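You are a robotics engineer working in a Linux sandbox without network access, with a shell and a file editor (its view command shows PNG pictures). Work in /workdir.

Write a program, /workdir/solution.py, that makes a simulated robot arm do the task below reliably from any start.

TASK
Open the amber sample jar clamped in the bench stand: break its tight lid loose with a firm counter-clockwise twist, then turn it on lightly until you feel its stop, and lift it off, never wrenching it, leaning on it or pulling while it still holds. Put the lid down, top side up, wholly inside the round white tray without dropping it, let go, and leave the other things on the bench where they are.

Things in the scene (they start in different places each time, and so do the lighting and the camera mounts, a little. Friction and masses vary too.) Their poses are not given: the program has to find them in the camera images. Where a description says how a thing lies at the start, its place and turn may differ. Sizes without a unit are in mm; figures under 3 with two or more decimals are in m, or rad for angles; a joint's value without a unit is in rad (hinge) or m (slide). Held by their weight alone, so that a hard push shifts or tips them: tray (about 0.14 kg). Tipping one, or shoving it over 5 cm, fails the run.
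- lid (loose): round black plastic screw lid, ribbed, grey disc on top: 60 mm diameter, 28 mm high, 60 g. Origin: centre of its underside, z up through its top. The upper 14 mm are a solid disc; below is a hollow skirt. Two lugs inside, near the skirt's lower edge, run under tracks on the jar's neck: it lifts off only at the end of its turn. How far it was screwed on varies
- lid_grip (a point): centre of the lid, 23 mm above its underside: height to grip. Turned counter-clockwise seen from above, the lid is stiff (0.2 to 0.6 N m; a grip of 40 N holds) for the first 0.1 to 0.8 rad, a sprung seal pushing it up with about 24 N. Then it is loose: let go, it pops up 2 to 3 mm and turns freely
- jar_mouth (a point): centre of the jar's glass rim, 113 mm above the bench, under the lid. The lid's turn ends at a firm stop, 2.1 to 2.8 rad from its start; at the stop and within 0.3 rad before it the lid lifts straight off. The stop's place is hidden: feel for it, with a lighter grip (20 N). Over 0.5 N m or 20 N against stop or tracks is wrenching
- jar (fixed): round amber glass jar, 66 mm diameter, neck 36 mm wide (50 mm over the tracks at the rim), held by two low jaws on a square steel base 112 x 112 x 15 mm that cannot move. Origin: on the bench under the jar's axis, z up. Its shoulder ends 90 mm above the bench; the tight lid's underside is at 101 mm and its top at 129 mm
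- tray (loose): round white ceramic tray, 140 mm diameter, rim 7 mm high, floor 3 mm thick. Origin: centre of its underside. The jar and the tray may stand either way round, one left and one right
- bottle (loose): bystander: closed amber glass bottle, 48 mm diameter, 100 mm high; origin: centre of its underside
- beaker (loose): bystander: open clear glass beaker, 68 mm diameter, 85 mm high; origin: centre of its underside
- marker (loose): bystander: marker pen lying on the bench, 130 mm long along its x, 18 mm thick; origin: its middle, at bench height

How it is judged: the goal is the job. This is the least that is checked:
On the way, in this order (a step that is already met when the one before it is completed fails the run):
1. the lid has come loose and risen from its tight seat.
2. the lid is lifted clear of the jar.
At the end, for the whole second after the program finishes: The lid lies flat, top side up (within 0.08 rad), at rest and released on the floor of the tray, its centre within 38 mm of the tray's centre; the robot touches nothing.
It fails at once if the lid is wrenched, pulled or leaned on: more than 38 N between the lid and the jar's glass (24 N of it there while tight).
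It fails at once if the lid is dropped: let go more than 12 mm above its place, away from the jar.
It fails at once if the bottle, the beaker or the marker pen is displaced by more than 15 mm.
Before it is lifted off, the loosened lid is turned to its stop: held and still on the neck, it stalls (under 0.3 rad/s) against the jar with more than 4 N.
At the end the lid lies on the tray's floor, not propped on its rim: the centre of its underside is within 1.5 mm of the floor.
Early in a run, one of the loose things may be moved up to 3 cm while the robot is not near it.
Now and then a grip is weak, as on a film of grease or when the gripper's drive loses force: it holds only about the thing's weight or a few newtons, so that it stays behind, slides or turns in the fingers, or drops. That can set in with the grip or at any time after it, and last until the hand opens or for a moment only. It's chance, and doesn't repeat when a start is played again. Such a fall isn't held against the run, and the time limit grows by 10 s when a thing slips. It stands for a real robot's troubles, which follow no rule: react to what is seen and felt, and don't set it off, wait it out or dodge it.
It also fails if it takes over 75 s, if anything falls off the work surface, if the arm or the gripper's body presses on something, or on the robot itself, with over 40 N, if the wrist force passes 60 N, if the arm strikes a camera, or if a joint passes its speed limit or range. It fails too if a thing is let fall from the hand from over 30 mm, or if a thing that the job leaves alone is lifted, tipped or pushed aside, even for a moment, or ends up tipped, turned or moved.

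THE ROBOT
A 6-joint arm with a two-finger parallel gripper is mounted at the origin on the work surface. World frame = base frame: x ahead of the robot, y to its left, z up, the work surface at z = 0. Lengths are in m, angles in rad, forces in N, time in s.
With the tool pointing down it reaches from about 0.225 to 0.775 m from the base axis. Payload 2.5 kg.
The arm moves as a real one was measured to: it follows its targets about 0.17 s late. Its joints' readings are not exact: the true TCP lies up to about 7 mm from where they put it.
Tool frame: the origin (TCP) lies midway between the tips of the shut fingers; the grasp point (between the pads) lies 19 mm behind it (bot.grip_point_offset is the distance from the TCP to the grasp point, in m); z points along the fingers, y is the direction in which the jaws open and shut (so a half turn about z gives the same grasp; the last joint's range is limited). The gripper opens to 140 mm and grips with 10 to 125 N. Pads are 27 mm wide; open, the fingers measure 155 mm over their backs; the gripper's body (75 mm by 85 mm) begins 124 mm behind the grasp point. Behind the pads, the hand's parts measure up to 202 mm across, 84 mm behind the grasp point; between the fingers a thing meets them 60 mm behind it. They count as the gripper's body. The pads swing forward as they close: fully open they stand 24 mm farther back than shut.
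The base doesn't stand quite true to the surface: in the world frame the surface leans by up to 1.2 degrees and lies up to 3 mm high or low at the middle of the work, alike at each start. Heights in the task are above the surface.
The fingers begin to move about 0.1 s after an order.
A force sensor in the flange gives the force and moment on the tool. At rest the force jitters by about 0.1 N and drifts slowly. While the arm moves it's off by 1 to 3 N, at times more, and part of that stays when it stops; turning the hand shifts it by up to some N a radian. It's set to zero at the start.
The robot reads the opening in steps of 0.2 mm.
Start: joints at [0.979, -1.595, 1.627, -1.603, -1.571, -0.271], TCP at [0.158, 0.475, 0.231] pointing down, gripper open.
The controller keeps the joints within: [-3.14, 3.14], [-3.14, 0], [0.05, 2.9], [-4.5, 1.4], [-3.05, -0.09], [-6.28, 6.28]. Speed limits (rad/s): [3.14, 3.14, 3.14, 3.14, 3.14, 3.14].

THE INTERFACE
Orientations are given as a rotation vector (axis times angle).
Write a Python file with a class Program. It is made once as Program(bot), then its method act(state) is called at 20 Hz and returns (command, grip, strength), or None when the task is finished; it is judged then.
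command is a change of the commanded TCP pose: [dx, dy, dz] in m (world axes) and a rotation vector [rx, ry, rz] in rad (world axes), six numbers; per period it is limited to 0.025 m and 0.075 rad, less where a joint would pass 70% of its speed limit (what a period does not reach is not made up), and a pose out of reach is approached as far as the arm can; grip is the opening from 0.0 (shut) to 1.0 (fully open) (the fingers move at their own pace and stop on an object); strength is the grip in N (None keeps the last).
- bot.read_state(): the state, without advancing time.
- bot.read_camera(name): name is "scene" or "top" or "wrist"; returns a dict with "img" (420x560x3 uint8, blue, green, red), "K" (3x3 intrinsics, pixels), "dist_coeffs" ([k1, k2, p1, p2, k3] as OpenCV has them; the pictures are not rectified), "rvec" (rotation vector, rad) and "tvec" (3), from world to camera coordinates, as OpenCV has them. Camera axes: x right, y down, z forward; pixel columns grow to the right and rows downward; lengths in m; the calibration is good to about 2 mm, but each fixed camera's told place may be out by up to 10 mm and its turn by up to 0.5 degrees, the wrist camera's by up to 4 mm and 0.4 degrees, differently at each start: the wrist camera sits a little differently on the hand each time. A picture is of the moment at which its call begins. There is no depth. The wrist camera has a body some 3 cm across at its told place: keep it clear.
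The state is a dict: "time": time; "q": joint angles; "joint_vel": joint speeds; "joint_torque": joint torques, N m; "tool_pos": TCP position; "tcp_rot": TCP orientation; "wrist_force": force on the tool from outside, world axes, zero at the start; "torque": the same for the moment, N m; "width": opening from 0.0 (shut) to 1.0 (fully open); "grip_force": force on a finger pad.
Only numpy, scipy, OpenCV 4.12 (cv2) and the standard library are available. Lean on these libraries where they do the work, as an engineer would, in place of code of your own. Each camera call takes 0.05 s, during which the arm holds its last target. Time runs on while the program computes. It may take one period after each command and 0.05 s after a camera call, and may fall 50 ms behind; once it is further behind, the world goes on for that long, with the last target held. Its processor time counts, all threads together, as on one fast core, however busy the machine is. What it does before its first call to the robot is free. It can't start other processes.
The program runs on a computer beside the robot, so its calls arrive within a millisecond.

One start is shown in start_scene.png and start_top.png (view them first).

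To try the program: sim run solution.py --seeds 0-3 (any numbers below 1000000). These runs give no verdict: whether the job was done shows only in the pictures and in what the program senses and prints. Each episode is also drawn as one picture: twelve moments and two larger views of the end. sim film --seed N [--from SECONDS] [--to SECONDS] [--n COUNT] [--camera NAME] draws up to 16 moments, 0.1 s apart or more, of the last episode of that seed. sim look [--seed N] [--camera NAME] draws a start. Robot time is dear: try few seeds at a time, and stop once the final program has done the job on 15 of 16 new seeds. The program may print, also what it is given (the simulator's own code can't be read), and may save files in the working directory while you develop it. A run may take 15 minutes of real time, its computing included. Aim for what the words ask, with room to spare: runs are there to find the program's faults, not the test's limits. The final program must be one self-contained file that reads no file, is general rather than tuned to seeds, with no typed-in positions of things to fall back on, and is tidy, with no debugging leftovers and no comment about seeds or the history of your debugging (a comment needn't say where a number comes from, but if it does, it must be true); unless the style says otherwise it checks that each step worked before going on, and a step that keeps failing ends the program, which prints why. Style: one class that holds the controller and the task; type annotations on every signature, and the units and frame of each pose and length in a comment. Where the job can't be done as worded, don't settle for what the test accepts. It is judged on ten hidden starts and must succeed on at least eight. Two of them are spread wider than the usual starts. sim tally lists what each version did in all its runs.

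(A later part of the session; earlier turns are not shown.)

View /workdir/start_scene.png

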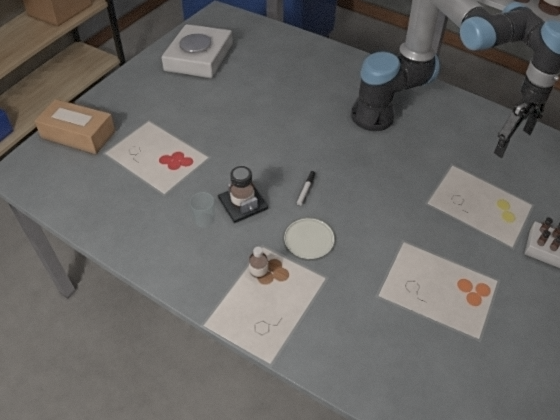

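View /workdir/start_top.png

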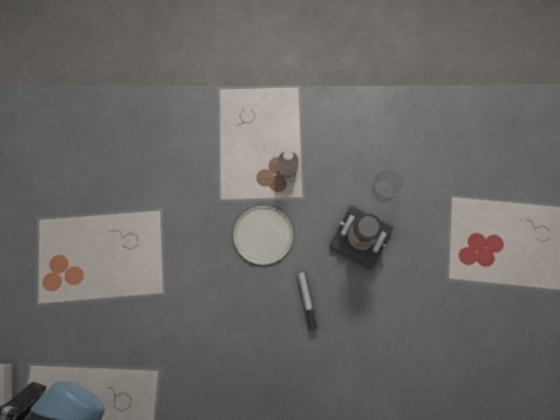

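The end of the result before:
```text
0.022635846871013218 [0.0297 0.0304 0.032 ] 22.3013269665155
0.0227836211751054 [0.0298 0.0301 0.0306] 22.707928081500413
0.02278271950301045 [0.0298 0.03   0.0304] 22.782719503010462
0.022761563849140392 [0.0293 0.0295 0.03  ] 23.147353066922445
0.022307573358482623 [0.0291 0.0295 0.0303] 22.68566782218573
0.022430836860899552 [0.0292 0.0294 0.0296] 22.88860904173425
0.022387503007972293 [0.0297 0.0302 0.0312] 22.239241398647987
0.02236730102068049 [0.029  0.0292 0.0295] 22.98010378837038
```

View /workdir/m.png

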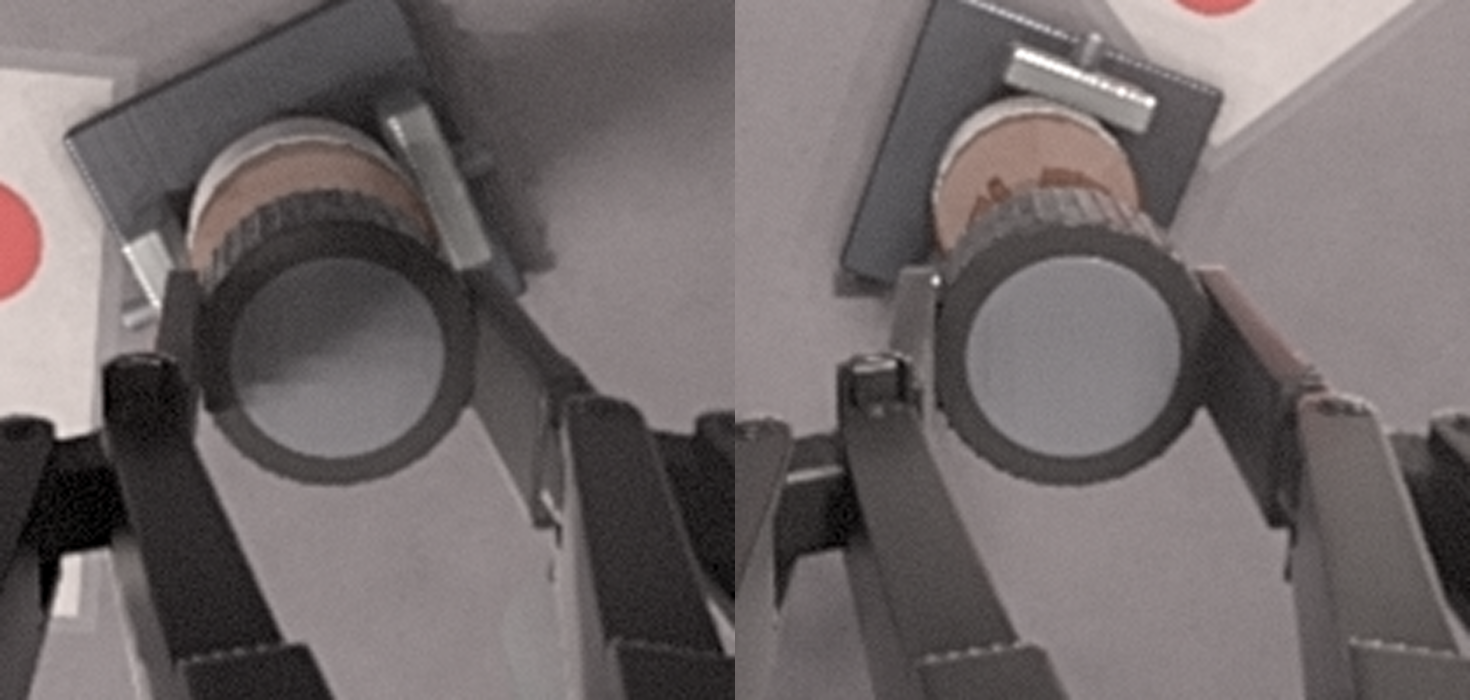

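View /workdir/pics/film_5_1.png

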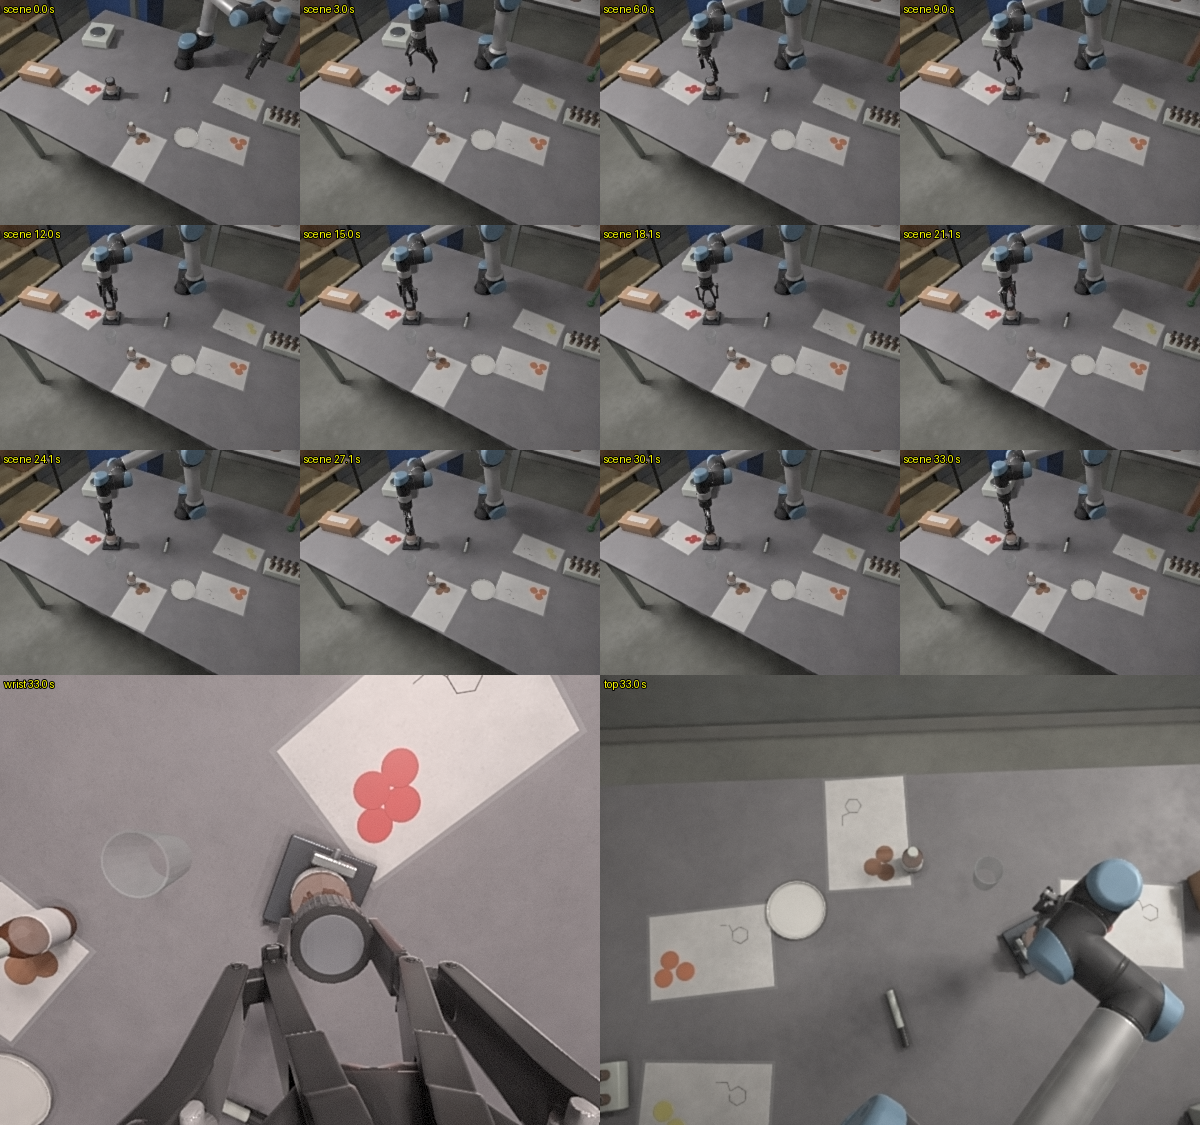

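```bash
cd /workdir; cat > solution.py <<'E'
"""Open the clamped sample jar and lay its lid in the tray.

Units are m, rad, N, N m and s. Points are in the world (base) frame as the joint
readings give it, unless a comment says otherwise. The hand always points down; its
yaw is the angle of the tool's x axis about world z, counter-clockwise from above.
"""
from typing import Any, Generator, Optional

import cv2
import numpy as np
from scipy.ndimage import gaussian_filter1d
from scipy.optimize import least_squares
from scipy.spatial.transform import Rotation

Command = tuple[np.ndarray, float, float]   # pose change, opening (0 to 1), strength
Steps = Generator[Command, None, Any]       # a part of the task: one command a period

# The things: sizes in m, heights in m above the bench, turns in rad from the lid's start.
LID_RADIUS = 0.030
LID_HEIGHT = 0.028
DISC_RADIUS = 0.0225        # the grey disc on the lid's top
GRIP_DEPTH = 0.005          # of the grasp point below the lid's top
LID_TOP_ON_JAR = 0.129
TRAY_RIM_RADIUS = 0.067     # to the middle of the rim
TRAY_RIM_HEIGHT = 0.007
TRAY_FLOOR = 0.003
TRAY_TOLERANCE = 0.030      # lid's centre from the tray's centre
STIFF_TURN = 0.9            # the stiff part is over by here
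STOP_EARLIEST = 2.0
STOP_LATEST = 2.95

# The robot.
PERIOD = 0.05               # s
REACH = (0.225, 0.80)       # m from the base axis
SPEED = 0.26                # m/s, mean of a free move
TURN_SPEED = 0.9            # rad/s, mean of a free move
LOOK_HEIGHT = 0.20          # m, world z of the TCP, above all things on the bench
CARRY_HEIGHT = 0.15         # m, world z of the TCP
OPEN = 0.140                # m between the pads
CLEAR = 0.076               # m between the pads: just free of the lid
SQUEEZE = 0.050             # m between the pads, as ordered when gripping the lid
EMPTY = 0.054               # m between the pads: below this the lid is not there

# Force control.
FIRM_GRIP = 45.0            # N
LIGHT_GRIP = 20.0           # N
TOUCH_GRIP = 10.0           # N
SENSOR_LEVER = 0.31         # m from the force sensor to the pads, along tool z
COMPLIANCE = 1.4e-5         # m a period that the hand gives way for each N
STOP_STIFFNESS = 20.0       # N m/rad, of the held lid against its stop
STOP_TORQUE = 0.28          # N m, pressed against the stop
STIFF_TORQUE = 0.13         # N m, more than the loose lid needs
TWIST_LIMIT = 0.9           # N m, more than the tight lid needs
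PULL_LIMIT = 4.0            # N, more than the free lid needs
TOUCH_FORCE = 2.5           # N
TRIES = 4


class Program:
    """The task as nested generators, with the controller and the vision that it uses."""

    def __init__(self, bot: Any) -> None:
        cv2.setNumThreads(1)
        self.bot = bot
        self.state = bot.read_state()
        self.target = np.array(self.state["tool_pos"], float)   # commanded TCP, m, world
        self.target_yaw = 0.0                                   # commanded yaw, rad
        self.target_yaw = self.yaw
        self.opening = OPEN                     # commanded, m between the pads
        self.strength = LIGHT_GRIP              # commanded, N
        self.bias_curve = np.zeros((1, 6))      # unloaded wrench, a polynomial in yaw
        self.bias_offset = np.zeros(6)          # what the curve missed at the last tare
        self.camera_error = np.zeros(3)         # of wrist sightings, m, world axes at yaw 0
        self.jar = np.zeros(3)                  # top centre of the tight lid, m, world
        self.tray = np.zeros(3)                 # centre of the tray's rim, m, world
        self.turned = 0.0                       # rad, the most that the lid can have turned
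        self.turned_stiff = 0.0                 # rad, the part turned against the seal
        self.steps = self.task()

    def act(self, state: dict) -> Optional[Command]:
        self.state = state
        try:
            return next(self.steps, None)
        except RuntimeError as reason:
            self.say(f"giving up: {reason}")
            return None

    def say(self, text: str) -> None:
        print(f"{self.state['time']:5.1f} s  {text}")

    # ---------------------------------------------------------------- the task

    def task(self) -> Steps:
        yield from self.survey()
        yield from self.approach_jar()
        yield from self.break_loose()
        yield from self.turn_to_stop()
        for _ in range(TRIES):
            yield from self.lift_off()
            if self.holding:
                yield from self.put_in_tray()
            else:
                self.say("the lid did not come up with the hand")
            yield from self.withdraw()
            lid = yield from self.search_lid()
            if self.lies_in_tray(lid):
                self.say("done: the lid lies in the tray")
                return
            yield from self.grasp_again(lid)
        yield from self.withdraw()
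        raise RuntimeError("the lid keeps slipping from the hand")

    def survey(self) -> Steps:
        """Find the jar and the tray roughly, with the top camera."""
        for _ in range(TRIES):
            view = self.bot.read_camera("top")
            jar = self.match_lid(view, self.view_centre(view, LID_TOP_ON_JAR), 0.5, 0.002)
            tray = self.match_tray(view, self.view_centre(view, TRAY_RIM_HEIGHT), 0.55)
            if jar is not None and tray is not None:
                self.jar, self.tray = jar, tray
                return
            yield from self.wait(0.3)
        raise RuntimeError("the top camera does not show both the jar and the tray")

    def approach_jar(self) -> Steps:
        """Bring the open pads round the lid, calibrating camera and sensor on the way.

        The wrist camera's mounting error cancels between two sightings half a turn
        apart, and that half turn maps the force sensor's bias over the working yaws.
        """
        yield from self.move(np.r_[self.jar[:2], LOOK_HEIGHT], 0.0)
        rough = yield from self.sight_lid(self.jar)
        yield from self.move(rough + [0.0, 0.0, 0.015])
        first = yield from self.sight_lid(rough)
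        yaws, wrenches = [], []
        for command in self.move(self.target, -np.pi):
            yield command
            yaws.append(self.yaw)
            wrenches.append(self.wrench)
        self.bias_curve = np.polyfit(yaws, wrenches, 4)
        second = yield from self.sight_lid(rough)
        self.jar = (first + second) / 2
        self.camera_error[:2] = (first - self.jar)[:2]
        yield from self.straddle(self.jar)

    def break_loose(self) -> Steps:
        """Twist with a firm grip until the seal lifts the lid; regrip if the pads slip."""
        idle_grips = 0
        for _ in range(TRIES + 1):
            yield from self.grip(FIRM_GRIP)
            seat = self.state["tool_pos"][2]    # m, world z of the TCP
            stiff = free = 0.0                  # rad turned with and without resistance
            while free < 0.2 and stiff < STIFF_TURN + 0.1:
                if self.resistance > TWIST_LIMIT:
                    yield from self.let_go()
                    raise RuntimeError("the lid is jammed")
                step = 0.35 * PERIOD
                yield self.turn(step)
                if self.resistance > STIFF_TORQUE:
                    stiff, free = stiff + step, 0.0
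                    self.turned_stiff += step
                    self.turned = min(self.turned, self.turned_stiff + 0.1, STIFF_TURN)
                else:
                    free += step
            yield from self.relax(0.4)
            rise = self.state["tool_pos"][2] - seat     # m
            idle_grips = idle_grips + 1 if stiff == 0.0 else 0
            if (rise > 0.001 and free > 0.0) or idle_grips == 2:
                self.say(f"the lid turns freely; it rose {rise * 1000:.1f} mm")
                return
            self.say("the lid did not rise: gripping again")
            yield from self.wind_back(self.target_yaw + np.pi)
        raise RuntimeError("the lid does not come loose")

    def turn_to_stop(self) -> Steps:
        """Turn the loose lid to its stop with a light grip, then ease off the stop."""
        for _ in range(TRIES + 1):
            span = max(STOP_LATEST - self.turned, 1.0)      # rad to search with this grip
            yield from self.wind_back(max(self.target_yaw + span, 0.0))
            yield from self.grip(LIGHT_GRIP)
            if not (yield from self.feel_for_stop(span)):
                self.say("no stop felt, the lid turns in the fingers: gripping again")
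            elif self.turned < STOP_EARLIEST:
                self.say("the lid is still tight")
                yield from self.wind_back(self.target_yaw + np.pi)
                yield from self.break_loose()
            else:
                self.say(f"stop felt after {self.turned:.2f} rad, {self.resistance:.2f} N m")
                for _ in range(8):
                    yield self.turn(-0.01)
                yield from self.relax(0.3)
                return
        yield from self.let_go()
        raise RuntimeError("the lid's stop cannot be found")

    def feel_for_stop(self, span: float) -> Steps:
        """Turn by up to span (rad); return whether the lid stalled.

        Where the stop may be, the target leads the lagging hand only by the angle that
        would wind the torque up to STOP_TORQUE, so that the lag causes no overshoot.
        """
        end = self.target_yaw + span
        loaded_yaws = []
        while self.target_yaw < end:
            if self.turned < STOP_EARLIEST and self.resistance < STIFF_TORQUE:
                step = min(0.6 * PERIOD, 0.004 + (STOP_EARLIEST - self.turned) / 4)
            else:
                lead = (STOP_TORQUE - max(self.resistance, 0.0)) / STOP_STIFFNESS
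                step = min(self.yaw + lead - self.target_yaw, 0.1 * PERIOD)
            yield self.turn(step)
            loaded = self.resistance > 0.7 * STOP_TORQUE
            loaded_yaws = loaded_yaws + [self.yaw] if loaded else []
            if len(loaded_yaws) >= 14 and loaded_yaws[-1] - loaded_yaws[-14] < 0.004:
                return True
        return False

    def lift_off(self) -> Steps:
        """Raise the lid to carrying height; if the jar holds it, turn it on first."""
        for _ in range(TRIES):
            if (yield from self.ease_up()):
                yield from self.move(np.r_[self.target[:2], CARRY_HEIGHT])
                return
            self.say("the lid still holds")
            if np.linalg.norm((self.target - self.jar)[:2]) > LID_RADIUS:
                break
            yield from self.turn_to_stop()
        yield from self.let_go()
        raise RuntimeError("the lid does not lift freely")

    def ease_up(self) -> Steps:
        """Rise gently by the depth of the lid's skirt; at a pull, go back and return False."""
        start = self.target[2]      # m, world z of the TCP
        while self.target[2] - start < LID_HEIGHT / 2:
            speed = 0.004 if self.target[2] - start < 0.005 else 0.012      # m/s
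            yield self.command(np.r_[self.give()[:2], speed * PERIOD])
            if self.wrench[2] < -PULL_LIMIT:
                yield self.command(np.r_[0.0, 0.0, start - self.target[2]])
                yield from self.relax(0.5)
                return False
        return True

    def put_in_tray(self) -> Steps:
        """Carry the lid over the tray and lower it until it rests; return early if it is lost."""
        hang = self.lid_hang()
        carry = CARRY_HEIGHT + max(hang - 0.005, 0.0)
        yield from self.move(np.r_[self.tray[:2], carry], 0.0)
        yield from self.sight_tray()
        if self.holding:
            rest = TRAY_FLOOR + self.lid_hang()     # m, world z of the TCP at touchdown
            yield from self.move(np.r_[self.tray[:2], carry - 0.02], settle=0.0)
            yield from self.move(np.r_[self.tray[:2], rest + 0.035])
        if self.holding:
            rest = TRAY_FLOOR + self.lid_hang()
            yield from self.tare()
            touched = yield from self.lower(rest + 0.014, 0.03)
            if not touched:
                touched = yield from self.lower(rest - 0.02, 0.008)
            if not touched:
                raise RuntimeError("the tray's floor cannot be felt")
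        self.say("the lid is set down" if self.holding else "the lid slipped from the hand")

    def withdraw(self) -> Steps:
        """Let go and rise straight up, clear of everything."""
        yield from self.let_go()
        yield from self.move(np.r_[self.target[:2], LOOK_HEIGHT], settle=0.0)
        self.opening = OPEN
        yield from self.wait(0.6)

    def search_lid(self) -> Steps:
        """Return the released lid's top centre (m, world), looking along its way."""
        stations = [self.target.copy(), (self.jar + self.tray) / 2, self.jar, self.tray]
        for setback in (0.0, 0.3):      # share of the way to the robot's base
            for station in stations:
                place = np.r_[station[:2] * (1 - setback), LOOK_HEIGHT]
                if np.linalg.norm(place - self.target) > 0.01:
                    yield from self.move(place, 0.0)
                view = self.bot.read_camera("wrist")
                rough = self.match_lid(view, self.jar, 0.07, 0.001)
                if rough is None or self.fit_disc(view, rough) is None:
                    rough = self.match_lid(view, np.r_[place[:2], LID_HEIGHT], 0.35, 0.002)
                if rough is None:
                    continue
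                if np.linalg.norm((rough - self.target)[:2]) > 0.03:
                    yield from self.move(np.r_[rough[:2], LOOK_HEIGHT])
                lid = self.locate_lid(rough)
                if lid is not None:
                    return lid
        raise RuntimeError("the lid is nowhere to be seen top side up")

    def lies_in_tray(self, lid: np.ndarray) -> bool:
        """Tell whether the lid (top centre, m, world) lies well inside the tray."""
        tray = self.locate_tray()
        if tray is not None:
            self.tray = tray
        return bool(np.linalg.norm((lid - self.tray)[:2]) < TRAY_TOLERANCE)

    def grasp_again(self, lid: np.ndarray) -> Steps:
        """Pick the lid (top centre, m, world) up from wherever it stayed or fell."""
        self.say("the lid is not in its place: taking it again")
        on_jar = lid[2] > LID_TOP_ON_JAR - LID_HEIGHT
        yaw = self.target_yaw if on_jar else self.clear_yaw(lid)
        yield from self.move(np.r_[lid[:2], max(CARRY_HEIGHT, lid[2] + 0.015)], yaw, 0.2)
        yield from self.straddle(lid)
        yield from self.grip(LIGHT_GRIP)

    # ---------------------------------------------------------------- the hand

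    @property
    def holding(self) -> bool:
        return EMPTY < self.state["width"] * OPEN < 2 * LID_RADIUS + 0.006

    def straddle(self, lid: np.ndarray) -> Steps:
        """Lower the pads to either side of the lid (top centre, m, world)."""
        self.opening = CLEAR
        yield from self.move(lid + [0.0, 0.0, 0.006])
        yield from self.tare()
        if (yield from self.lower(lid[2] - GRIP_DEPTH - self.bot.grip_point_offset, 0.025)):
            if self.target[2] > lid[2] - LID_HEIGHT / 2:
                yield from self.withdraw()
                raise RuntimeError("something is in the fingers' way")
            yield from self.move(self.target + [0.0, 0.0, 0.002])
        yield from self.wait(0.3)

    def grip(self, strength: float) -> Steps:
        """Close softly, let the hand centre itself on the lid, then squeeze (N)."""
        for _ in range(TRIES):
            yield from self.tare()
            self.opening, self.strength = SQUEEZE, TOUCH_GRIP
            yield from self.relax(0.7)
            self.strength = strength
            yield from self.relax(0.3)
            if self.holding:
                return
            yield from self.let_go()
        raise RuntimeError("the fingers do not close on the lid")

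    def let_go(self) -> Steps:
        self.opening = CLEAR
        yield from self.wait(0.5)

    def wind_back(self, angle: float) -> Steps:
        """Let go and turn the open hand clockwise round the lid by angle (rad)."""
        yield from self.let_go()
        if angle > 0.0:
            yield from self.move(self.target, self.target_yaw - angle)

    # ---------------------------------------------------------------- the arm

    @property
    def yaw(self) -> float:
        """The measured yaw (rad), unwrapped to lie near the commanded one."""
        axis = Rotation.from_rotvec(self.state["tcp_rot"]).as_matrix()[:, 0]
        error = np.arctan2(axis[1], axis[0]) - self.target_yaw
        return float(self.target_yaw + (error + np.pi) % (2 * np.pi) - np.pi)

    @property
    def wrench(self) -> np.ndarray:
        """Force (N) and moment about the flange (N m), world axes, less the sensor's bias."""
        bias = np.polyval(self.bias_curve, np.clip(self.yaw, -np.pi, 0.0)) + self.bias_offset
        return np.r_[self.state["wrist_force"], self.state["torque"]] - bias

    @property
    def resistance(self) -> float:
        """The torque (N m) against a counter-clockwise turn."""
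        return -float(self.wrench[5])

    def command(self, shift: np.ndarray, turn: float = 0.0) -> Command:
        """Move the target by shift (m, world) and turn (rad about world z)."""
        self.target = self.target + shift
        self.target_yaw += turn
        return np.r_[shift, 0.0, 0.0, turn], self.opening / OPEN, self.strength

    def give(self) -> np.ndarray:
        """The shift (m, world) that yields to the force on the pads for one period.

        Side forces are taken from the moments, which are far less noisy.
        """
        wrench = self.wrench
        upward = wrench[2] - np.clip(wrench[2], -1.5, 1.5)
        return COMPLIANCE * np.r_[-wrench[4] / SENSOR_LEVER, wrench[3] / SENSOR_LEVER, upward]

    def turn(self, angle: float) -> Command:
        """Turn the held lid by angle (rad), yielding in position."""
        self.turned += angle
        return self.command(self.give(), angle)

    def relax(self, seconds: float) -> Steps:
        for _ in range(round(seconds / PERIOD)):
            yield self.command(self.give())

    def wait(self, seconds: float) -> Steps:
        for _ in range(round(seconds / PERIOD)):
            yield self.command(np.zeros(3))

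    def tare(self) -> Steps:
        """Zero the wrench; the hand must be still and free."""
        samples = []
        for command in self.wait(0.3):
            yield command
            samples.append(self.wrench)
        self.bias_offset += np.mean(samples, axis=0)

    def move(self, goal: np.ndarray, yaw: Optional[float] = None, settle: float = 0.4) -> Steps:
        """Move the TCP smoothly to goal (m, world) and yaw (rad).

        With a settling time (s), check that it arrived and make up any shortfall.
        """
        yaw = self.target_yaw if yaw is None else yaw
        for _ in range(TRIES):
            shift, turn = goal - self.target, yaw - self.target_yaw
            length = np.linalg.norm(shift)
            seconds = max(length / SPEED, 2.5 * np.sqrt(length), abs(turn) / TURN_SPEED, 0.3)
            phase = np.linspace(0.0, np.pi, int(seconds / PERIOD) + 2)
            for share in np.diff(-np.cos(phase) / 2):
                yield self.command(shift * share, turn * share)
            yield from self.wait(settle)
            miss = np.linalg.norm(goal - self.state["tool_pos"])
            if settle == 0.0 or (miss < 0.004 and abs(yaw - self.yaw) < 0.03):
                return
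            yield from self.wait(0.4)
            self.target, self.target_yaw = np.array(self.state["tool_pos"], float), self.yaw
        raise RuntimeError(f"the arm cannot reach {np.round(goal, 3)}")

    def lower(self, floor: float, speed: float) -> Steps:
        """Sink at speed (m/s) to floor (m, world z of the TCP); return True early at a touch."""
        while self.target[2] > floor + 1e-6:
            yield self.command(np.r_[0.0, 0.0, max(floor - self.target[2], -speed * PERIOD)])
            if self.wrench[2] > TOUCH_FORCE:
                yield self.command(np.r_[0.0, 0.0, self.state["tool_pos"][2] - self.target[2]])
                yield from self.wait(0.2)
                if (yield from self.confirm_touch()):
                    return True
        return False

    def confirm_touch(self) -> Steps:
        """Creep down a little; return whether the force stays, unlike a sensor spike."""
        pressed = 0
        for _ in range(16):
            pressed = pressed + 1 if self.wrench[2] > TOUCH_FORCE else 0
            if pressed == 3:
                return True
            yield self.command(np.r_[0.0, 0.0, 0.0 if pressed else -0.002 * PERIOD])
        return False

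    # ---------------------------------------------------------------- the wrist camera

    def sight_lid(self, near: np.ndarray) -> Steps:
        """Return the lid's top centre, which must be close to near (both m, world)."""
        for _ in range(TRIES):
            lid = self.locate_lid(near)
            if lid is not None:
                return lid
            yield from self.wait(0.1)
        raise RuntimeError("the wrist camera does not show the lid")

    def sight_tray(self) -> Steps:
        """Update the tray's place from close by; it may have been moved since the survey."""
        for _ in range(TRIES):
            tray = self.locate_tray()
            if tray is not None:
                self.tray = tray
                return
            yield from self.move(self.target + [-0.025, 0.0, 0.015])
        raise RuntimeError("the wrist camera does not show the tray")

    def locate_lid(self, near: np.ndarray) -> Optional[np.ndarray]:
        """The lid's top centre, if it is seen close to near (both m, world)."""
        view = self.bot.read_camera("wrist")
        rough = self.match_lid(view, near, 0.08, 0.001)
        return None if rough is None else self.corrected(self.fit_disc(view, rough))

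    def locate_tray(self) -> Optional[np.ndarray]:
        """The centre of the tray's rim (m, world), if it is seen close to where it was."""
        return self.corrected(self.match_tray(self.bot.read_camera("wrist"), self.tray, 0.16))

    def corrected(self, point: Optional[np.ndarray]) -> Optional[np.ndarray]:
        """A point seen by the wrist camera (m, world), less the camera's mounting error."""
        if point is None:
            return None
        return point - Rotation.from_euler("z", self.yaw).apply(self.camera_error)

    def lid_hang(self) -> float:
        """How far the held lid's underside is below the TCP (m); more if it has slid."""
        tcp = np.array(self.state["tool_pos"], float)
        gripped = tcp + [0.0, 0.0, self.bot.grip_point_offset + GRIP_DEPTH]
        seen = self.locate_lid(gripped - [0.0, 0.0, 0.005])
        top = gripped if seen is None else seen
        return float(tcp[2] - top[2] + LID_HEIGHT)

    def clear_yaw(self, lid: np.ndarray) -> float:
        """The yaw (rad) that gives the hand most room round a fallen lid (m, world)."""
        scale, half = 0.002, 0.14       # m a pixel, m
        plan = self.plan_view(self.bot.read_camera("wrist"), lid, half, scale)
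        edges = np.hypot(*self.edge_directions(plan)) > 0.7
        rows, columns = np.nonzero(edges)
        points = np.c_[columns, rows] * scale - half        # m from the lid, world axes
        to_jar = (self.jar - lid)[:2]
        yaws = np.linspace(-np.pi / 2, np.pi / 2, 13)
        costs = []
        for yaw in yaws:
            axes = Rotation.from_euler("z", yaw).as_matrix()[:2, :2]
            across, along = np.abs(points @ axes).T
            jar_across, jar_along = np.abs(to_jar @ axes)
            jar_gap = np.hypot(max(jar_across - 0.02, 0.0), max(jar_along - 0.1, 0.0))
            clutter = np.sum((across < 0.025) & (along > 0.04) & (along < 0.1))
            costs.append(clutter + 2e4 * max(0.06 - jar_gap, 0.0) + 10 * abs(yaw))
        return float(yaws[np.argmin(costs)])

    # ---------------------------------------------------------------- the pictures

    @staticmethod
    def camera_pose(view: dict) -> tuple[np.ndarray, np.ndarray]:
        """The rotation from world to camera axes, and the camera's place (m, world)."""
        rotation = Rotation.from_rotvec(np.ravel(view["rvec"])).as_matrix()
        return rotation, -rotation.T @ np.ravel(view["tvec"])

    def view_centre(self, view: dict, height: float) -> np.ndarray:
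        """Where the camera's axis meets the level plane at height (both m, world)."""
        rotation, eye = self.camera_pose(view)
        return eye + rotation[2] * (height - eye[2]) / rotation[2, 2]

    def plan_view(self, view: dict, centre: np.ndarray, half: float, scale: float) -> np.ndarray:
        """Log brightness on the level square reaching half (m) round centre (m, world).

        Columns run along world x and rows along world y, at scale (m a pixel).
        """
        rotation, eye = self.camera_pose(view)
        corner = centre - [half, half, 0.0]
        to_camera = np.c_[rotation[:, :2] * scale, rotation @ (corner - eye)]
        size = round(2 * half / scale) + 1
        maps = cv2.initUndistortRectifyMap(
            np.asarray(view["K"], float), np.asarray(view["dist_coeffs"], float),
            np.linalg.inv(to_camera), np.eye(3), (size, size), cv2.CV_32FC1)
        grey = cv2.cvtColor(view["img"], cv2.COLOR_BGR2GRAY).astype(np.float32)
        plan = cv2.remap(grey, *maps, cv2.INTER_LINEAR, borderMode=cv2.BORDER_REPLICATE)
        return np.log(plan + 10)

    @staticmethod
    def edge_directions(plan: np.ndarray) -> tuple[np.ndarray, np.ndarray]:
        """The brightness gradient, scaled to length 1 on clear edges and 0 on plain areas."""
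        smooth = cv2.GaussianBlur(plan, (0, 0), 0.8)
        gx = cv2.Sobel(smooth, cv2.CV_32F, 1, 0, scale=1 / 8)
        gy = cv2.Sobel(smooth, cv2.CV_32F, 0, 1, scale=1 / 8)
        length = np.sqrt(gx * gx + gy * gy + 0.03 ** 2)
        return gx / length, gy / length

    @staticmethod
    def ring(radius: float, blur: float) -> tuple[np.ndarray, np.ndarray]:
        """The weights of a ring-shaped kernel (sizes in pixels) and each pixel's angle."""
        extent = int(radius + 3 * blur) + 1
        y, x = np.mgrid[-extent:extent + 1, -extent:extent + 1].astype(np.float32)
        weights = np.exp(-0.5 * ((np.hypot(x, y) - radius) / blur) ** 2)
        return weights / weights.sum(), np.arctan2(y, x)

    @staticmethod
    def best_match(score: np.ndarray, centre: np.ndarray, scale: float,
                   least: float) -> Optional[np.ndarray]:
        """The best point in reach (m, world) of a plan view's scores, if it is above least."""
        offsets = (np.arange(len(score)) - (len(score) - 1) / 2) * scale
        x, y = centre[0] + offsets, centre[1] + offsets
        distance = np.hypot(x[None, :], y[:, None])
        in_reach = (distance > REACH[0]) & (distance < REACH[1])
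        _, best, _, (column, row) = cv2.minMaxLoc(score, in_reach.astype(np.uint8))
        return np.array([x[column], y[row], centre[2]]) if best > least else None

    def match_lid(self, view: dict, centre: np.ndarray, half: float,
                  scale: float) -> Optional[np.ndarray]:
        """The centre (m, world) of the lid's black ring in the given plan view, if any."""
        gx, gy = self.edge_directions(self.plan_view(view, centre, half, scale))
        score = np.zeros_like(gx)
        for radius, sign in ((DISC_RADIUS, -1), (LID_RADIUS, 1)):
            weights, angle = self.ring(radius / scale, max(0.001 / scale, 0.8))
            score += sign * (cv2.filter2D(gx, -1, weights * np.cos(angle))
                             + cv2.filter2D(gy, -1, weights * np.sin(angle)))
        return self.best_match(score, centre, scale, 0.6)

    def match_tray(self, view: dict, centre: np.ndarray, half: float) -> Optional[np.ndarray]:
        """The centre (m, world) of the tray's rim within half (m) of centre, if any."""
        scale = 0.002       # m a pixel
        gx, gy = self.edge_directions(self.plan_view(view, centre, half, scale))
        weights, angle = self.ring(TRAY_RIM_RADIUS / scale, 1.2)
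        # Doubled angles count an edge whichever of its sides is the bright one.
        score = (cv2.filter2D(gx * gx - gy * gy, -1, weights * np.cos(2 * angle))
                 + cv2.filter2D(2 * gx * gy, -1, weights * np.sin(2 * angle)))
        return self.best_match(score, centre, scale, 0.35)

    def fit_disc(self, view: dict, rough: np.ndarray) -> Optional[np.ndarray]:
        """Refine the lid's top centre (m, world); the grey disc's size gives its distance."""
        scale, half, rays = 0.0002, 0.027, 90       # m a pixel, m, count
        plan = np.exp(self.plan_view(view, rough, half, scale))
        middle = len(plan) // 2
        polar = cv2.warpPolar(plan, (middle, rays), (middle, middle), middle,
                              cv2.INTER_LINEAR + cv2.WARP_FILL_OUTLIERS)
        inner = round(0.017 / scale)
        slopes = gaussian_filter1d(polar, 2.5, axis=1, order=1)[:, inner:]
        radii = (inner + slopes.argmin(axis=1)) * scale
        angles = np.linspace(0.0, 2 * np.pi, rays, endpoint=False)
        edge = radii[:, None] * np.c_[np.cos(angles), np.sin(angles)]

        def misfit(circle: np.ndarray) -> np.ndarray:
            return np.linalg.norm(edge - circle[:2], axis=1) - circle[2]

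        fit = least_squares(misfit, [0.0, 0.0, DISC_RADIUS], loss="soft_l1", f_scale=scale)
        ratio = DISC_RADIUS / fit.x[2]
        if np.mean(np.abs(fit.fun) < 0.0008) < 0.75 or abs(ratio - 1) > 0.12:
            return None
        _, eye = self.camera_pose(view)
        return eye + (rough + np.r_[fit.x[:2], 0.0] - eye) * ratio
E
cat > dev/logtail.py <<'E'

import pickle
_Base=Program
class Program(_Base):
    def __init__(s,bot):
        super().__init__(bot); s.log=[]; s.pics=[]
    def names(s):
        g=s.steps;o=[]
        while g is not None: o.append(g.gi_code.co_name); g=g.gi_yieldfrom
        return '/'.join(o[1:])
    def locate_lid(s,near):
        r=super().locate_lid(near); s.notes.append('lid '+str(None if r is None else np.round(r*1e3,1))); return r
    notes=[]
    def best_match(s,score,*a):
        s.notes.append('%.2f'%score.max()); return _Base.best_match(score,*a)
    def plan_view(s,view,*a):
        if not s.pics or s.pics[-1][1] is not view: s.pics.append((s.state,view))
        return super().plan_view(view,*a)
    def act(s,st):
        c=super().act(st)
        s.log.append((s.names(),st,s.yaw,s.target_yaw,s.target.copy(),s.wrench,s.turned))
        if c is None:
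            n='%d_%d'%(s.jar[0]*1e3,s.jar[1]*1e3);print('log',n,'tray',np.round(s.tray*1e3));print(' '.join(s.notes))
            o=[]
            for k in ('break_loose/grip','break_loose','feel_for_stop','ease_up','put_in_tray/lower'):
                W=np.array([l[5] for l in s.log if k in l[0]])
                if len(W): o.append('%s side %.1f z %.1f..%.1f tz %.2f'%(k[-8:],np.hypot(W[:,3],W[:,4]).max()/.31,W[:,2].min(),W[:,2].max(),-W[:,5].min()))
            print(' | '.join(o),'zmin %.1f'%(1e3*min(l[1]['tool_pos'][2] for l in s.log)))
            pickle.dump((s.pics,s.log),open('/workdir/dev/r_%s.pkl'%n,'wb'))
        return c
E
cat > dev/show.py <<'E'
import pickle,sys,numpy as np
np.set_printoptions(precision=2,suppress=True,linewidth=190,floatmode='fixed',sign=' ')
pics,log=pickle.load(open('dev/r_%s.pkl'%sys.argv[1],'rb'))
L=[l for l in log if float(sys.argv[2])<=l[1]['time']<=float(sys.argv[3])]
for t,st,y,yc,p,w,tu in L[::int(sys.argv[4])]:
    print('%s %.2f tu%.3f ld%.3f z%.2f %.2f'%(t[-14:],st['time'],tu,yc-y,p[2]*1e3,st['tool_pos'][2]*1e3),w,'%.1f %.1f'%(st['width']*140,st['grip_force']))
E
cat solution.py dev/logtail.py > dev/logged.py; sim run dev/logged.py --seeds 0-2
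```

```text
seed 0: stopped at 75.00 s: out of time (75.0 s)
  peaks (forces smoothed over 0.04 s; joint_speed as a share of its limit): {'wrist_N': 18.02, 'joint_speed': 0.44}
  printed:
     14.6 s  the lid turns freely; it rose 2.1 mm
     30.1 s  stop felt after 2.64 rad, 0.27 N m
     40.3 s  the lid is set down
     42.5 s  the lid is not in its place: taking it again
     58.6 s  the lid is set down
     60.9 s  the lid is not in its place: taking it again
seed 1: ran (42.95 s)
  peaks (forces smoothed over 0.04 s; joint_speed as a share of its limit): {'wrist_N': 17.12, 'joint_speed': 0.44}
  printed:
     15.0 s  the lid turns freely; it rose 2.1 mm
     28.0 s  stop felt after 2.49 rad, 0.28 N m
     39.3 s  the lid is set down
     41.5 s  done: the lid lies in the tray
    log 513_-293 tray [615. 268.   7.]
    1.67 0.77 1.58 lid [ 511.3 -292.5  126.7] 1.62 lid [ 511.1 -291.8  128.4] 1.66 lid [ 516.2 -295.9  127.3] 1.53 lid [ 513.2 -293.7  174.2] 0.55 1.53 lid [580.3 286.2 173.8] 1.54 lid [616.8 268.2  66. ] 0.30 1.86 1.86 lid [617.8 267.7  28.1] 0.62
    ose/grip side 2.4 z -0.5..3.3 tz 0.00 | ak_loose side 4.6 z -0.5..17.0 tz 0.47 | for_stop side 3.2 z -0.0..2.1 tz 0.27 | ease_up side 0.6 z -1.0..0.8 tz 0.01 | ay/lower side 3.9 z -0.7..10.7 tz 0.02 zmin 9.2
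seed 2: stopped at 85.00 s: out of time (85.0 s)
  peaks (forces smoothed over 0.04 s; joint_speed as a share of its limit): {'wrist_N': 17.89, 'joint_speed': 0.44}
  printed:
     13.3 s  the lid turns freely; it rose 2.3 mm
     32.1 s  no stop felt, the lid turns in the fingers: gripping again
     51.6 s  no stop felt, the lid turns in the fingers: gripping again
     65.1 s  stop felt after 4.51 rad, 0.27 N m
     76.8 s  the lid is set down
     79.0 s  the lid is not in its place: taking it again
seed 0 drawn, picture: /workdir/pics/film_8_0.png
seed 1 drawn, picture: /workdir/pics/film_8_1.png
seed 2 drawn, picture: /workdir/pics/film_8_2.png
3 run
```

View /workdir/pics/film_8_0.png

View /workdir/pics/film_8_2.png

```bash
cd /workdir; python3 dev/show.py 513_-293 15 19 5; python3 dev/show.py 513_-293 25.5 31 4;  python3 dev/show.py 513_-293 38 40 2
```

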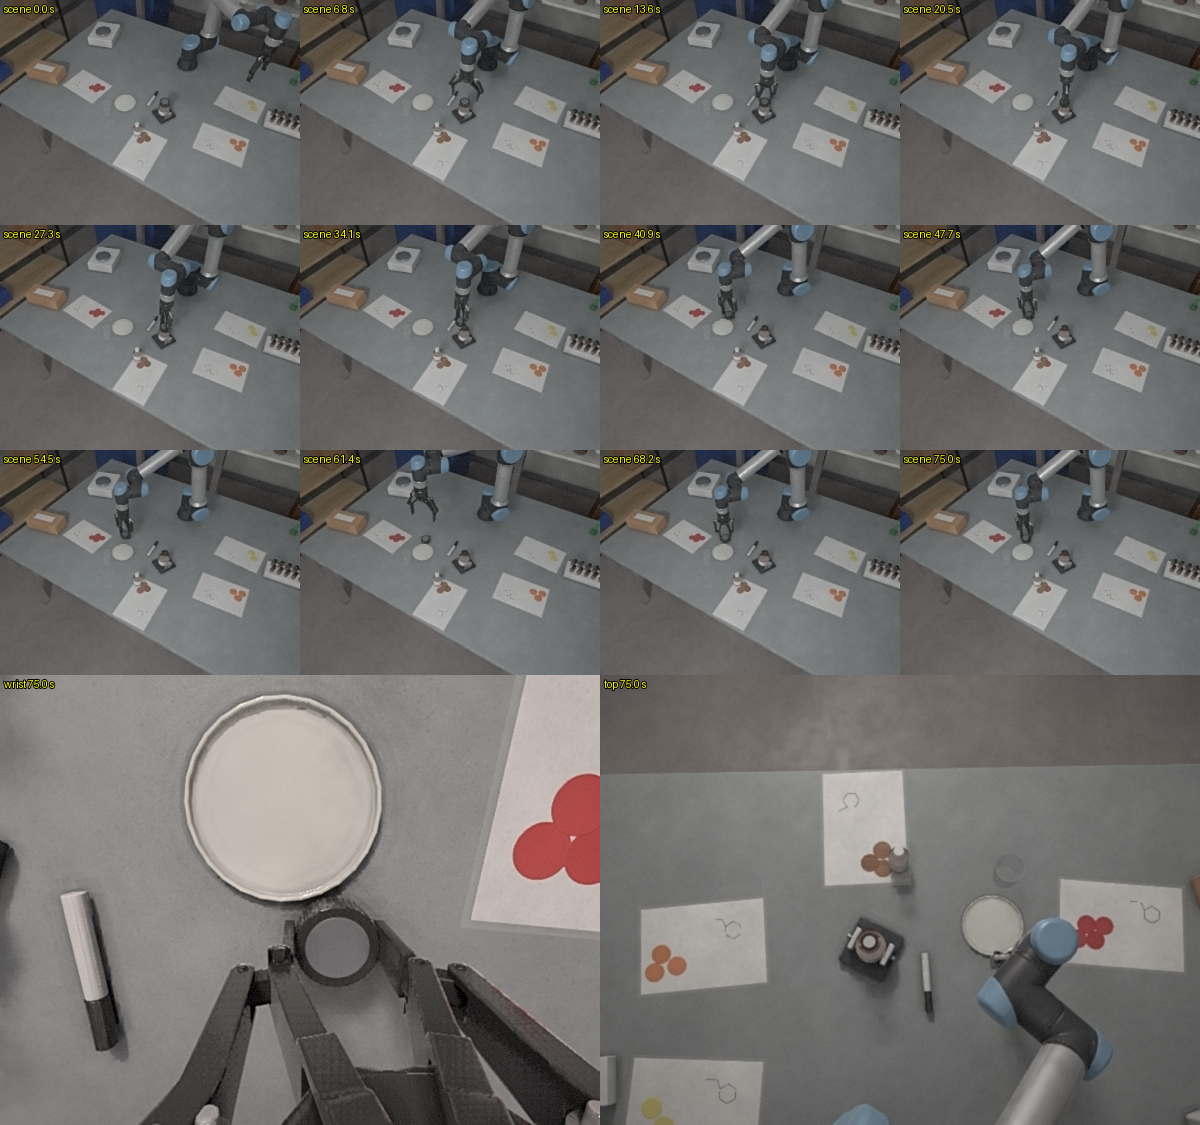

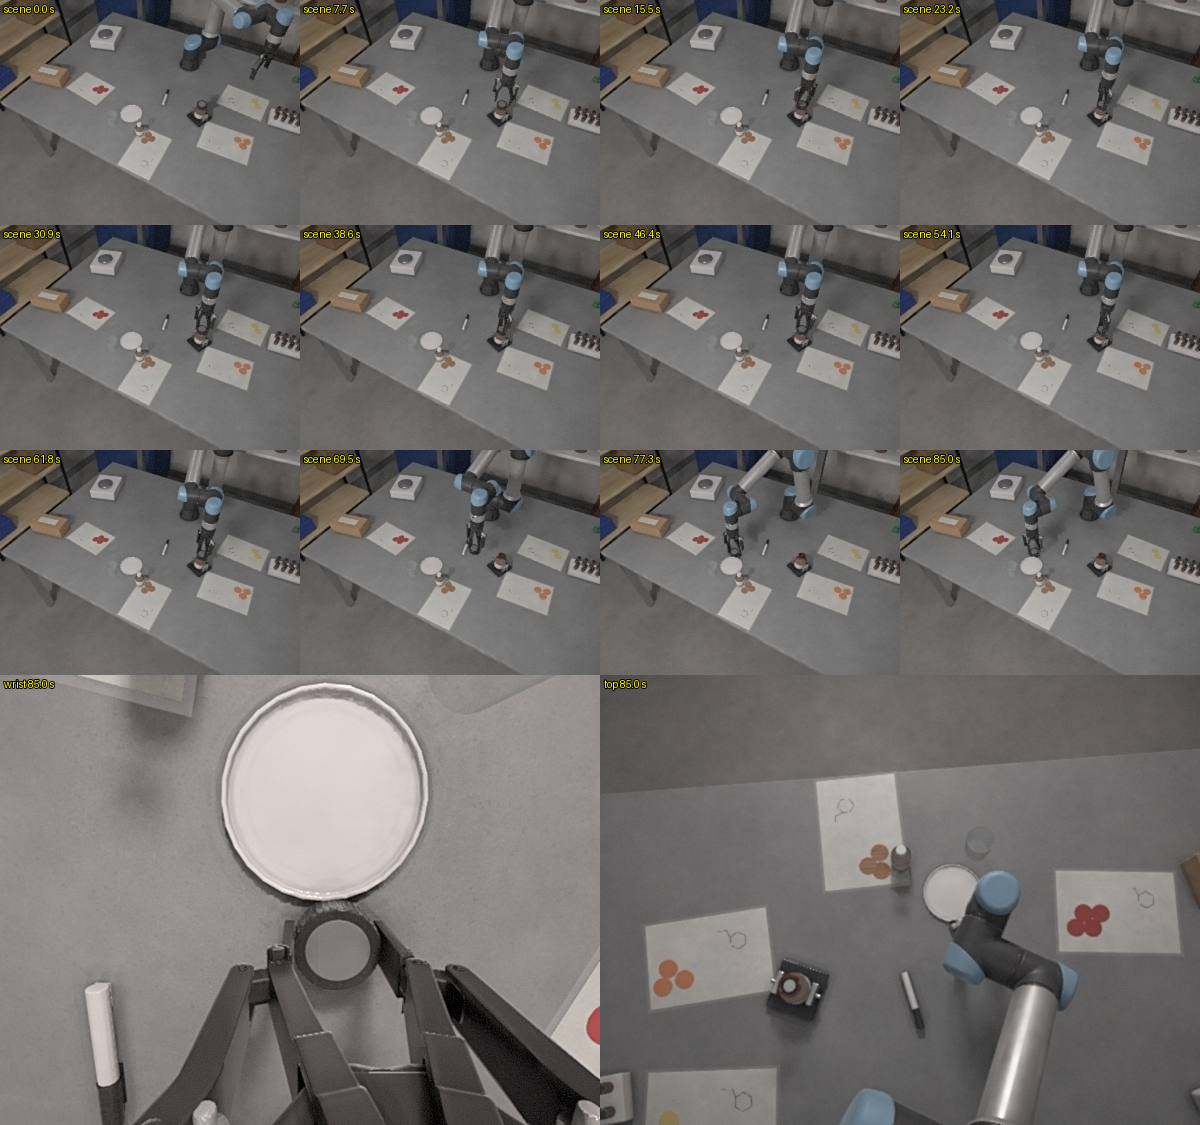

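```text
ck/let_go/wait 15.00 tu0.717 ld0.001 z106.08 106.34 [ 1.11  0.10  2.23 -0.01 -0.33 -0.01] 57.6 46.3
ck/let_go/wait 15.25 tu0.717 ld0.000 z106.08 106.09 [-0.05  0.50 -0.31  0.02 -0.00 -0.01] 75.9 0.0
stop/grip/tare 15.50 tu0.717 ld-0.000 z106.08 106.08 [-0.03  0.18 -0.25  0.01 -0.01  0.01] 75.9 0.0
stop/grip/tare 15.75 tu0.717 ld-0.000 z106.08 106.09 [-0.33  0.39 -0.18  0.01  0.00  0.01] 75.9 0.0
top/grip/relax 16.00 tu0.717 ld-0.000 z106.08 106.17 [-0.59  0.30  0.70  0.08  0.15 -0.01] 59.2 12.8
top/grip/relax 16.25 tu0.717 ld-0.000 z106.08 106.18 [-0.20  0.04  1.16  0.02  0.03  0.00] 59.2 12.8
top/grip/relax 16.50 tu0.717 ld-0.000 z106.08 106.18 [-0.12  0.01  1.22  0.00  0.01  0.00] 59.2 12.8
top/grip/relax 16.75 tu0.717 ld-0.000 z106.12 106.25 [-0.55  0.32  2.17  0.05  0.07  0.01] 58.8 20.3
/feel_for_stop 17.00 tu0.867 ld0.110 z106.13 106.24 [-0.00  0.21  1.85  0.01  0.00 -0.02] 58.8 20.2
/feel_for_stop 17.25 tu1.017 ld0.123 z106.14 106.26 [-0.03 -0.14  1.19 -0.03  0.06 -0.02] 58.8 20.2
/feel_for_stop 17.50 tu1.167 ld0.124 z106.14 106.27 [ 0.51 -0.12  1.00 -0.05 -0.06  0.00] 58.8 20.2
/feel_for_stop 17.75 tu1.318 ld0.124 z106.15 106.27 [ 0.47  0.54  2.09  0.20 -0.07 -0.01] 58.8 20.2
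/feel_for_stop 18.00 tu1.468 ld0.124 z106.17 106.27 [ 0.31  0.58  1.93  0.21 -0.06 -0.02] 58.8 20.2
/feel_for_stop 18.25 tu1.618 ld0.124 z106.19 106.28 [ 0.69  0.40  2.10  0.23 -0.05 -0.01] 58.8 20.2
/feel_for_stop 18.50 tu1.768 ld0.124 z106.21 106.30 [-0.16  0.63  2.03  0.26 -0.04 -0.02] 58.8 20.2
/feel_for_stop 18.75 tu1.918 ld0.124 z106.22 106.31 [ 0.27  0.18  1.92  0.22 -0.04 -0.02] 58.8 20.2
/feel_for_stop 19.00 tu1.993 ld0.061 z106.23 106.31 [ 0.11  0.47  1.18  0.23 -0.03 -0.02] 58.8 20.2
/feel_for_stop 25.50 tu2.406 ld0.014 z106.27 106.35 [-0.30 -0.53  0.84 -0.03  0.13 -0.01] 58.8 20.2
/feel_for_stop 25.70 tu2.418 ld0.013 z106.27 106.36 [ 0.18 -0.64  0.85 -0.14  0.12 -0.03] 58.8 20.2
/feel_for_stop 25.90 tu2.430 ld0.012 z106.27 106.35 [-0.25 -0.95  0.93 -0.34  0.14 -0.04] 58.8 20.2
/feel_for_stop 26.10 tu2.440 ld0.011 z106.27 106.35 [-0.28 -2.00  0.47 -0.56  0.18 -0.05] 58.8 20.2
/feel_for_stop 26.30 tu2.450 ld0.011 z106.27 106.36 [-0.34 -2.36  0.44 -0.70  0.19 -0.07] 58.8 20.2
/feel_for_stop 26.50 tu2.459 ld0.010 z106.27 106.37 [-0.48 -2.48  0.00 -0.81  0.21 -0.08] 58.8 20.2
/feel_for_stop 26.70 tu2.469 ld0.010 z106.27 106.38 [-0.48 -2.82  0.27 -0.89  0.20 -0.07] 58.8 20.2
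/feel_for_stop 26.90 tu2.479 ld0.010 z106.27 106.38 [-0.33 -2.71  0.57 -0.95  0.21 -0.08] 58.8 20.2
/feel_for_stop 27.10 tu2.485 ld0.007 z106.27 106.36 [-0.32 -2.91  0.02 -0.88  0.18 -0.13] 58.8 20.2
/feel_for_stop 27.30 tu2.489 ld0.004 z106.27 106.36 [-0.16 -2.09  0.13 -0.65  0.13 -0.19] 58.8 20.2
/feel_for_stop 27.50 tu2.489 ld0.002 z106.27 106.35 [-0.43 -1.47  0.40 -0.45  0.10 -0.24] 58.8 20.2
/feel_for_stop 27.70 tu2.489 ld0.000 z106.27 106.34 [-0.03 -1.14  0.40 -0.30  0.09 -0.27] 58.8 20.2
/feel_for_stop 27.90 tu2.489 ld0.000 z106.27 106.34 [-0.08 -0.89  0.50 -0.20  0.06 -0.27] 58.8 20.2
turn_to_stop 28.10 tu2.459 ld-0.028 z106.27 106.35 [ 0.23 -0.50  0.94 -0.16  0.06 -0.21] 58.8 20.2
turn_to_stop 28.30 tu2.419 ld-0.040 z106.27 106.34 [ 0.14 -0.63  0.79 -0.18  0.08  0.02] 58.8 20.2
_to_stop/relax 28.50 tu2.409 ld-0.013 z106.27 106.34 [ 0.03 -0.67  1.14 -0.17  0.10  0.01] 58.8 20.2
ft_off/ease_up 28.70 tu2.409 ld-0.001 z106.47 106.35 [-0.07 -0.82  0.53 -0.14  0.10  0.00] 58.8 20.2
ft_off/ease_up 28.90 tu2.409 ld-0.000 z107.27 106.52 [ 0.17  0.20 -0.63 -0.01  0.01  0.01] 58.8 20.2
ft_off/ease_up 29.10 tu2.409 ld0.000 z108.07 107.19 [ 0.05  0.13 -0.82  0.00  0.01  0.01] 58.8 20.2
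ft_off/ease_up 29.30 tu2.409 ld-0.000 z108.87 107.99 [-0.03  0.02 -0.71 -0.00  0.01  0.00] 58.8 20.2
ft_off/ease_up 29.50 tu2.409 ld0.000 z109.67 108.79 [-0.02  0.03 -0.53 -0.00 -0.00  0.00] 58.8 20.2
ft_off/ease_up 29.70 tu2.409 ld-0.000 z110.47 109.59 [ 0.04 -0.02 -0.77  0.01  0.03  0.01] 58.8 20.2
ft_off/ease_up 29.90 tu2.409 ld-0.000 z111.27 110.39 [ 0.04 -0.10 -0.70  0.00  0.01  0.01] 58.8 20.2
ft_off/ease_up 30.10 tu2.409 ld-0.000 z113.67 111.43 [-0.41 -0.11 -0.48 -0.01  0.01  0.00] 58.8 20.2
ft_off/ease_up 30.30 tu2.409 ld-0.000 z116.07 113.56 [ 0.09  0.07 -0.49 -0.00  0.02 -0.00] 58.8 20.2
ft_off/ease_up 30.50 tu2.409 ld0.000 z118.47 115.94 [ 0.19  0.21 -0.48  0.01  0.00  0.01] 58.8 20.2
lift_off/move 30.70 tu2.409 ld0.000 z121.17 118.34 [ 0.04  0.24 -0.81 -0.00  0.01  0.00] 58.8 20.2
lift_off/move 30.90 tu2.409 ld0.000 z137.72 122.28 [-0.15 -0.42 -1.11  0.00  0.01 -0.00] 58.8 20.2
_in_tray/lower 38.00 tu2.409 ld-0.000 z13.56 15.13 [ 0.44  0.23 -0.04 -0.00  0.00 -0.00] 58.8 20.2
_in_tray/lower 38.10 tu2.409 ld0.000 z12.76 14.34 [ 0.40  0.06 -0.09  0.01  0.00 -0.00] 58.8 20.2
_in_tray/lower 38.20 tu2.409 ld0.000 z11.96 13.54 [ 0.68  0.11 -0.25 -0.00  0.00  0.00] 58.8 20.2
_in_tray/lower 38.30 tu2.409 ld0.000 z11.16 12.74 [ 0.37 -0.03 -0.10  0.02 -0.01  0.00] 58.8 20.2
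_in_tray/lower 38.40 tu2.409 ld-0.000 z10.36 11.93 [ 0.52 -0.50 -0.25 -0.00  0.00 -0.01] 58.8 20.2
_in_tray/lower 38.50 tu2.409 ld-0.000 z9.56 11.15 [ 0.37 -0.32 -0.13  0.00  0.00  0.01] 58.8 20.2
_in_tray/lower 38.60 tu2.409 ld-0.000 z8.76 10.34 [ 0.24  0.22 -0.09 -0.00  0.01  0.00] 58.8 20.2
_in_tray/lower 38.70 tu2.409 ld-0.000 z7.96 9.56 [ 0.74 -0.15  2.46 -0.03 -0.13  0.00] 58.8 20.4
ray/lower/wait 38.80 tu2.409 ld-0.000 z9.39 9.30 [-2.83 -2.00 10.67 -0.36  1.16  0.08] 58.8 20.9
ray/lower/wait 38.90 tu2.409 ld-0.000 z9.39 9.44 [-1.02 -0.77  4.38 -0.12  0.43  0.03] 58.8 20.5
/confirm_touch 39.00 tu2.409 ld-0.000 z9.39 9.52 [ 0.28 -0.08  2.94 -0.05  0.13  0.01] 58.8 20.4
/confirm_touch 39.10 tu2.409 ld0.000 z9.29 9.54 [ 0.35 -0.09  2.77 -0.01  0.05  0.01] 58.8 20.3
/confirm_touch 39.20 tu2.409 ld-0.000 z9.19 9.53 [-0.17 -0.34  2.61 -0.02  0.09  0.01] 58.8 20.3
aw/let_go/wait 39.30 tu2.409 ld0.000 z9.19 9.50 [-0.22 -0.30  3.70 -0.05  0.16  0.02] 58.8 20.4
aw/let_go/wait 39.40 tu2.409 ld0.000 z9.19 9.50 [-0.14 -0.35  3.69 -0.07  0.20  0.02] 58.8 20.4
aw/let_go/wait 39.50 tu2.409 ld-0.000 z9.19 9.23 [-0.09 -0.12  0.47 -0.01  0.00  0.00] 75.8 0.0
aw/let_go/wait 39.60 tu2.409 ld0.000 z9.19 9.19 [ 0.10 -0.38  0.69  0.00  0.00 -0.00] 75.9 0.0
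aw/let_go/wait 39.70 tu2.409 ld0.000 z9.19 9.19 [ 0.49  0.38  0.69 -0.00 -0.01  0.01] 75.9 0.0
withdraw/move 39.80 tu2.409 ld-0.000 z10.17 9.19 [ 0.19  0.34  0.77  0.00  0.00  0.01] 75.9 0.0
withdraw/move 39.90 tu2.409 ld-0.000 z17.82 9.34 [-0.07 -0.04  0.24  0.00  0.01 -0.00] 75.9 0.0
withdraw/move 40.00 tu2.409 ld-0.000 z32.50 11.80 [ 0.10  0.12 -1.06  0.00  0.01  0.01] 75.9 0.0
```

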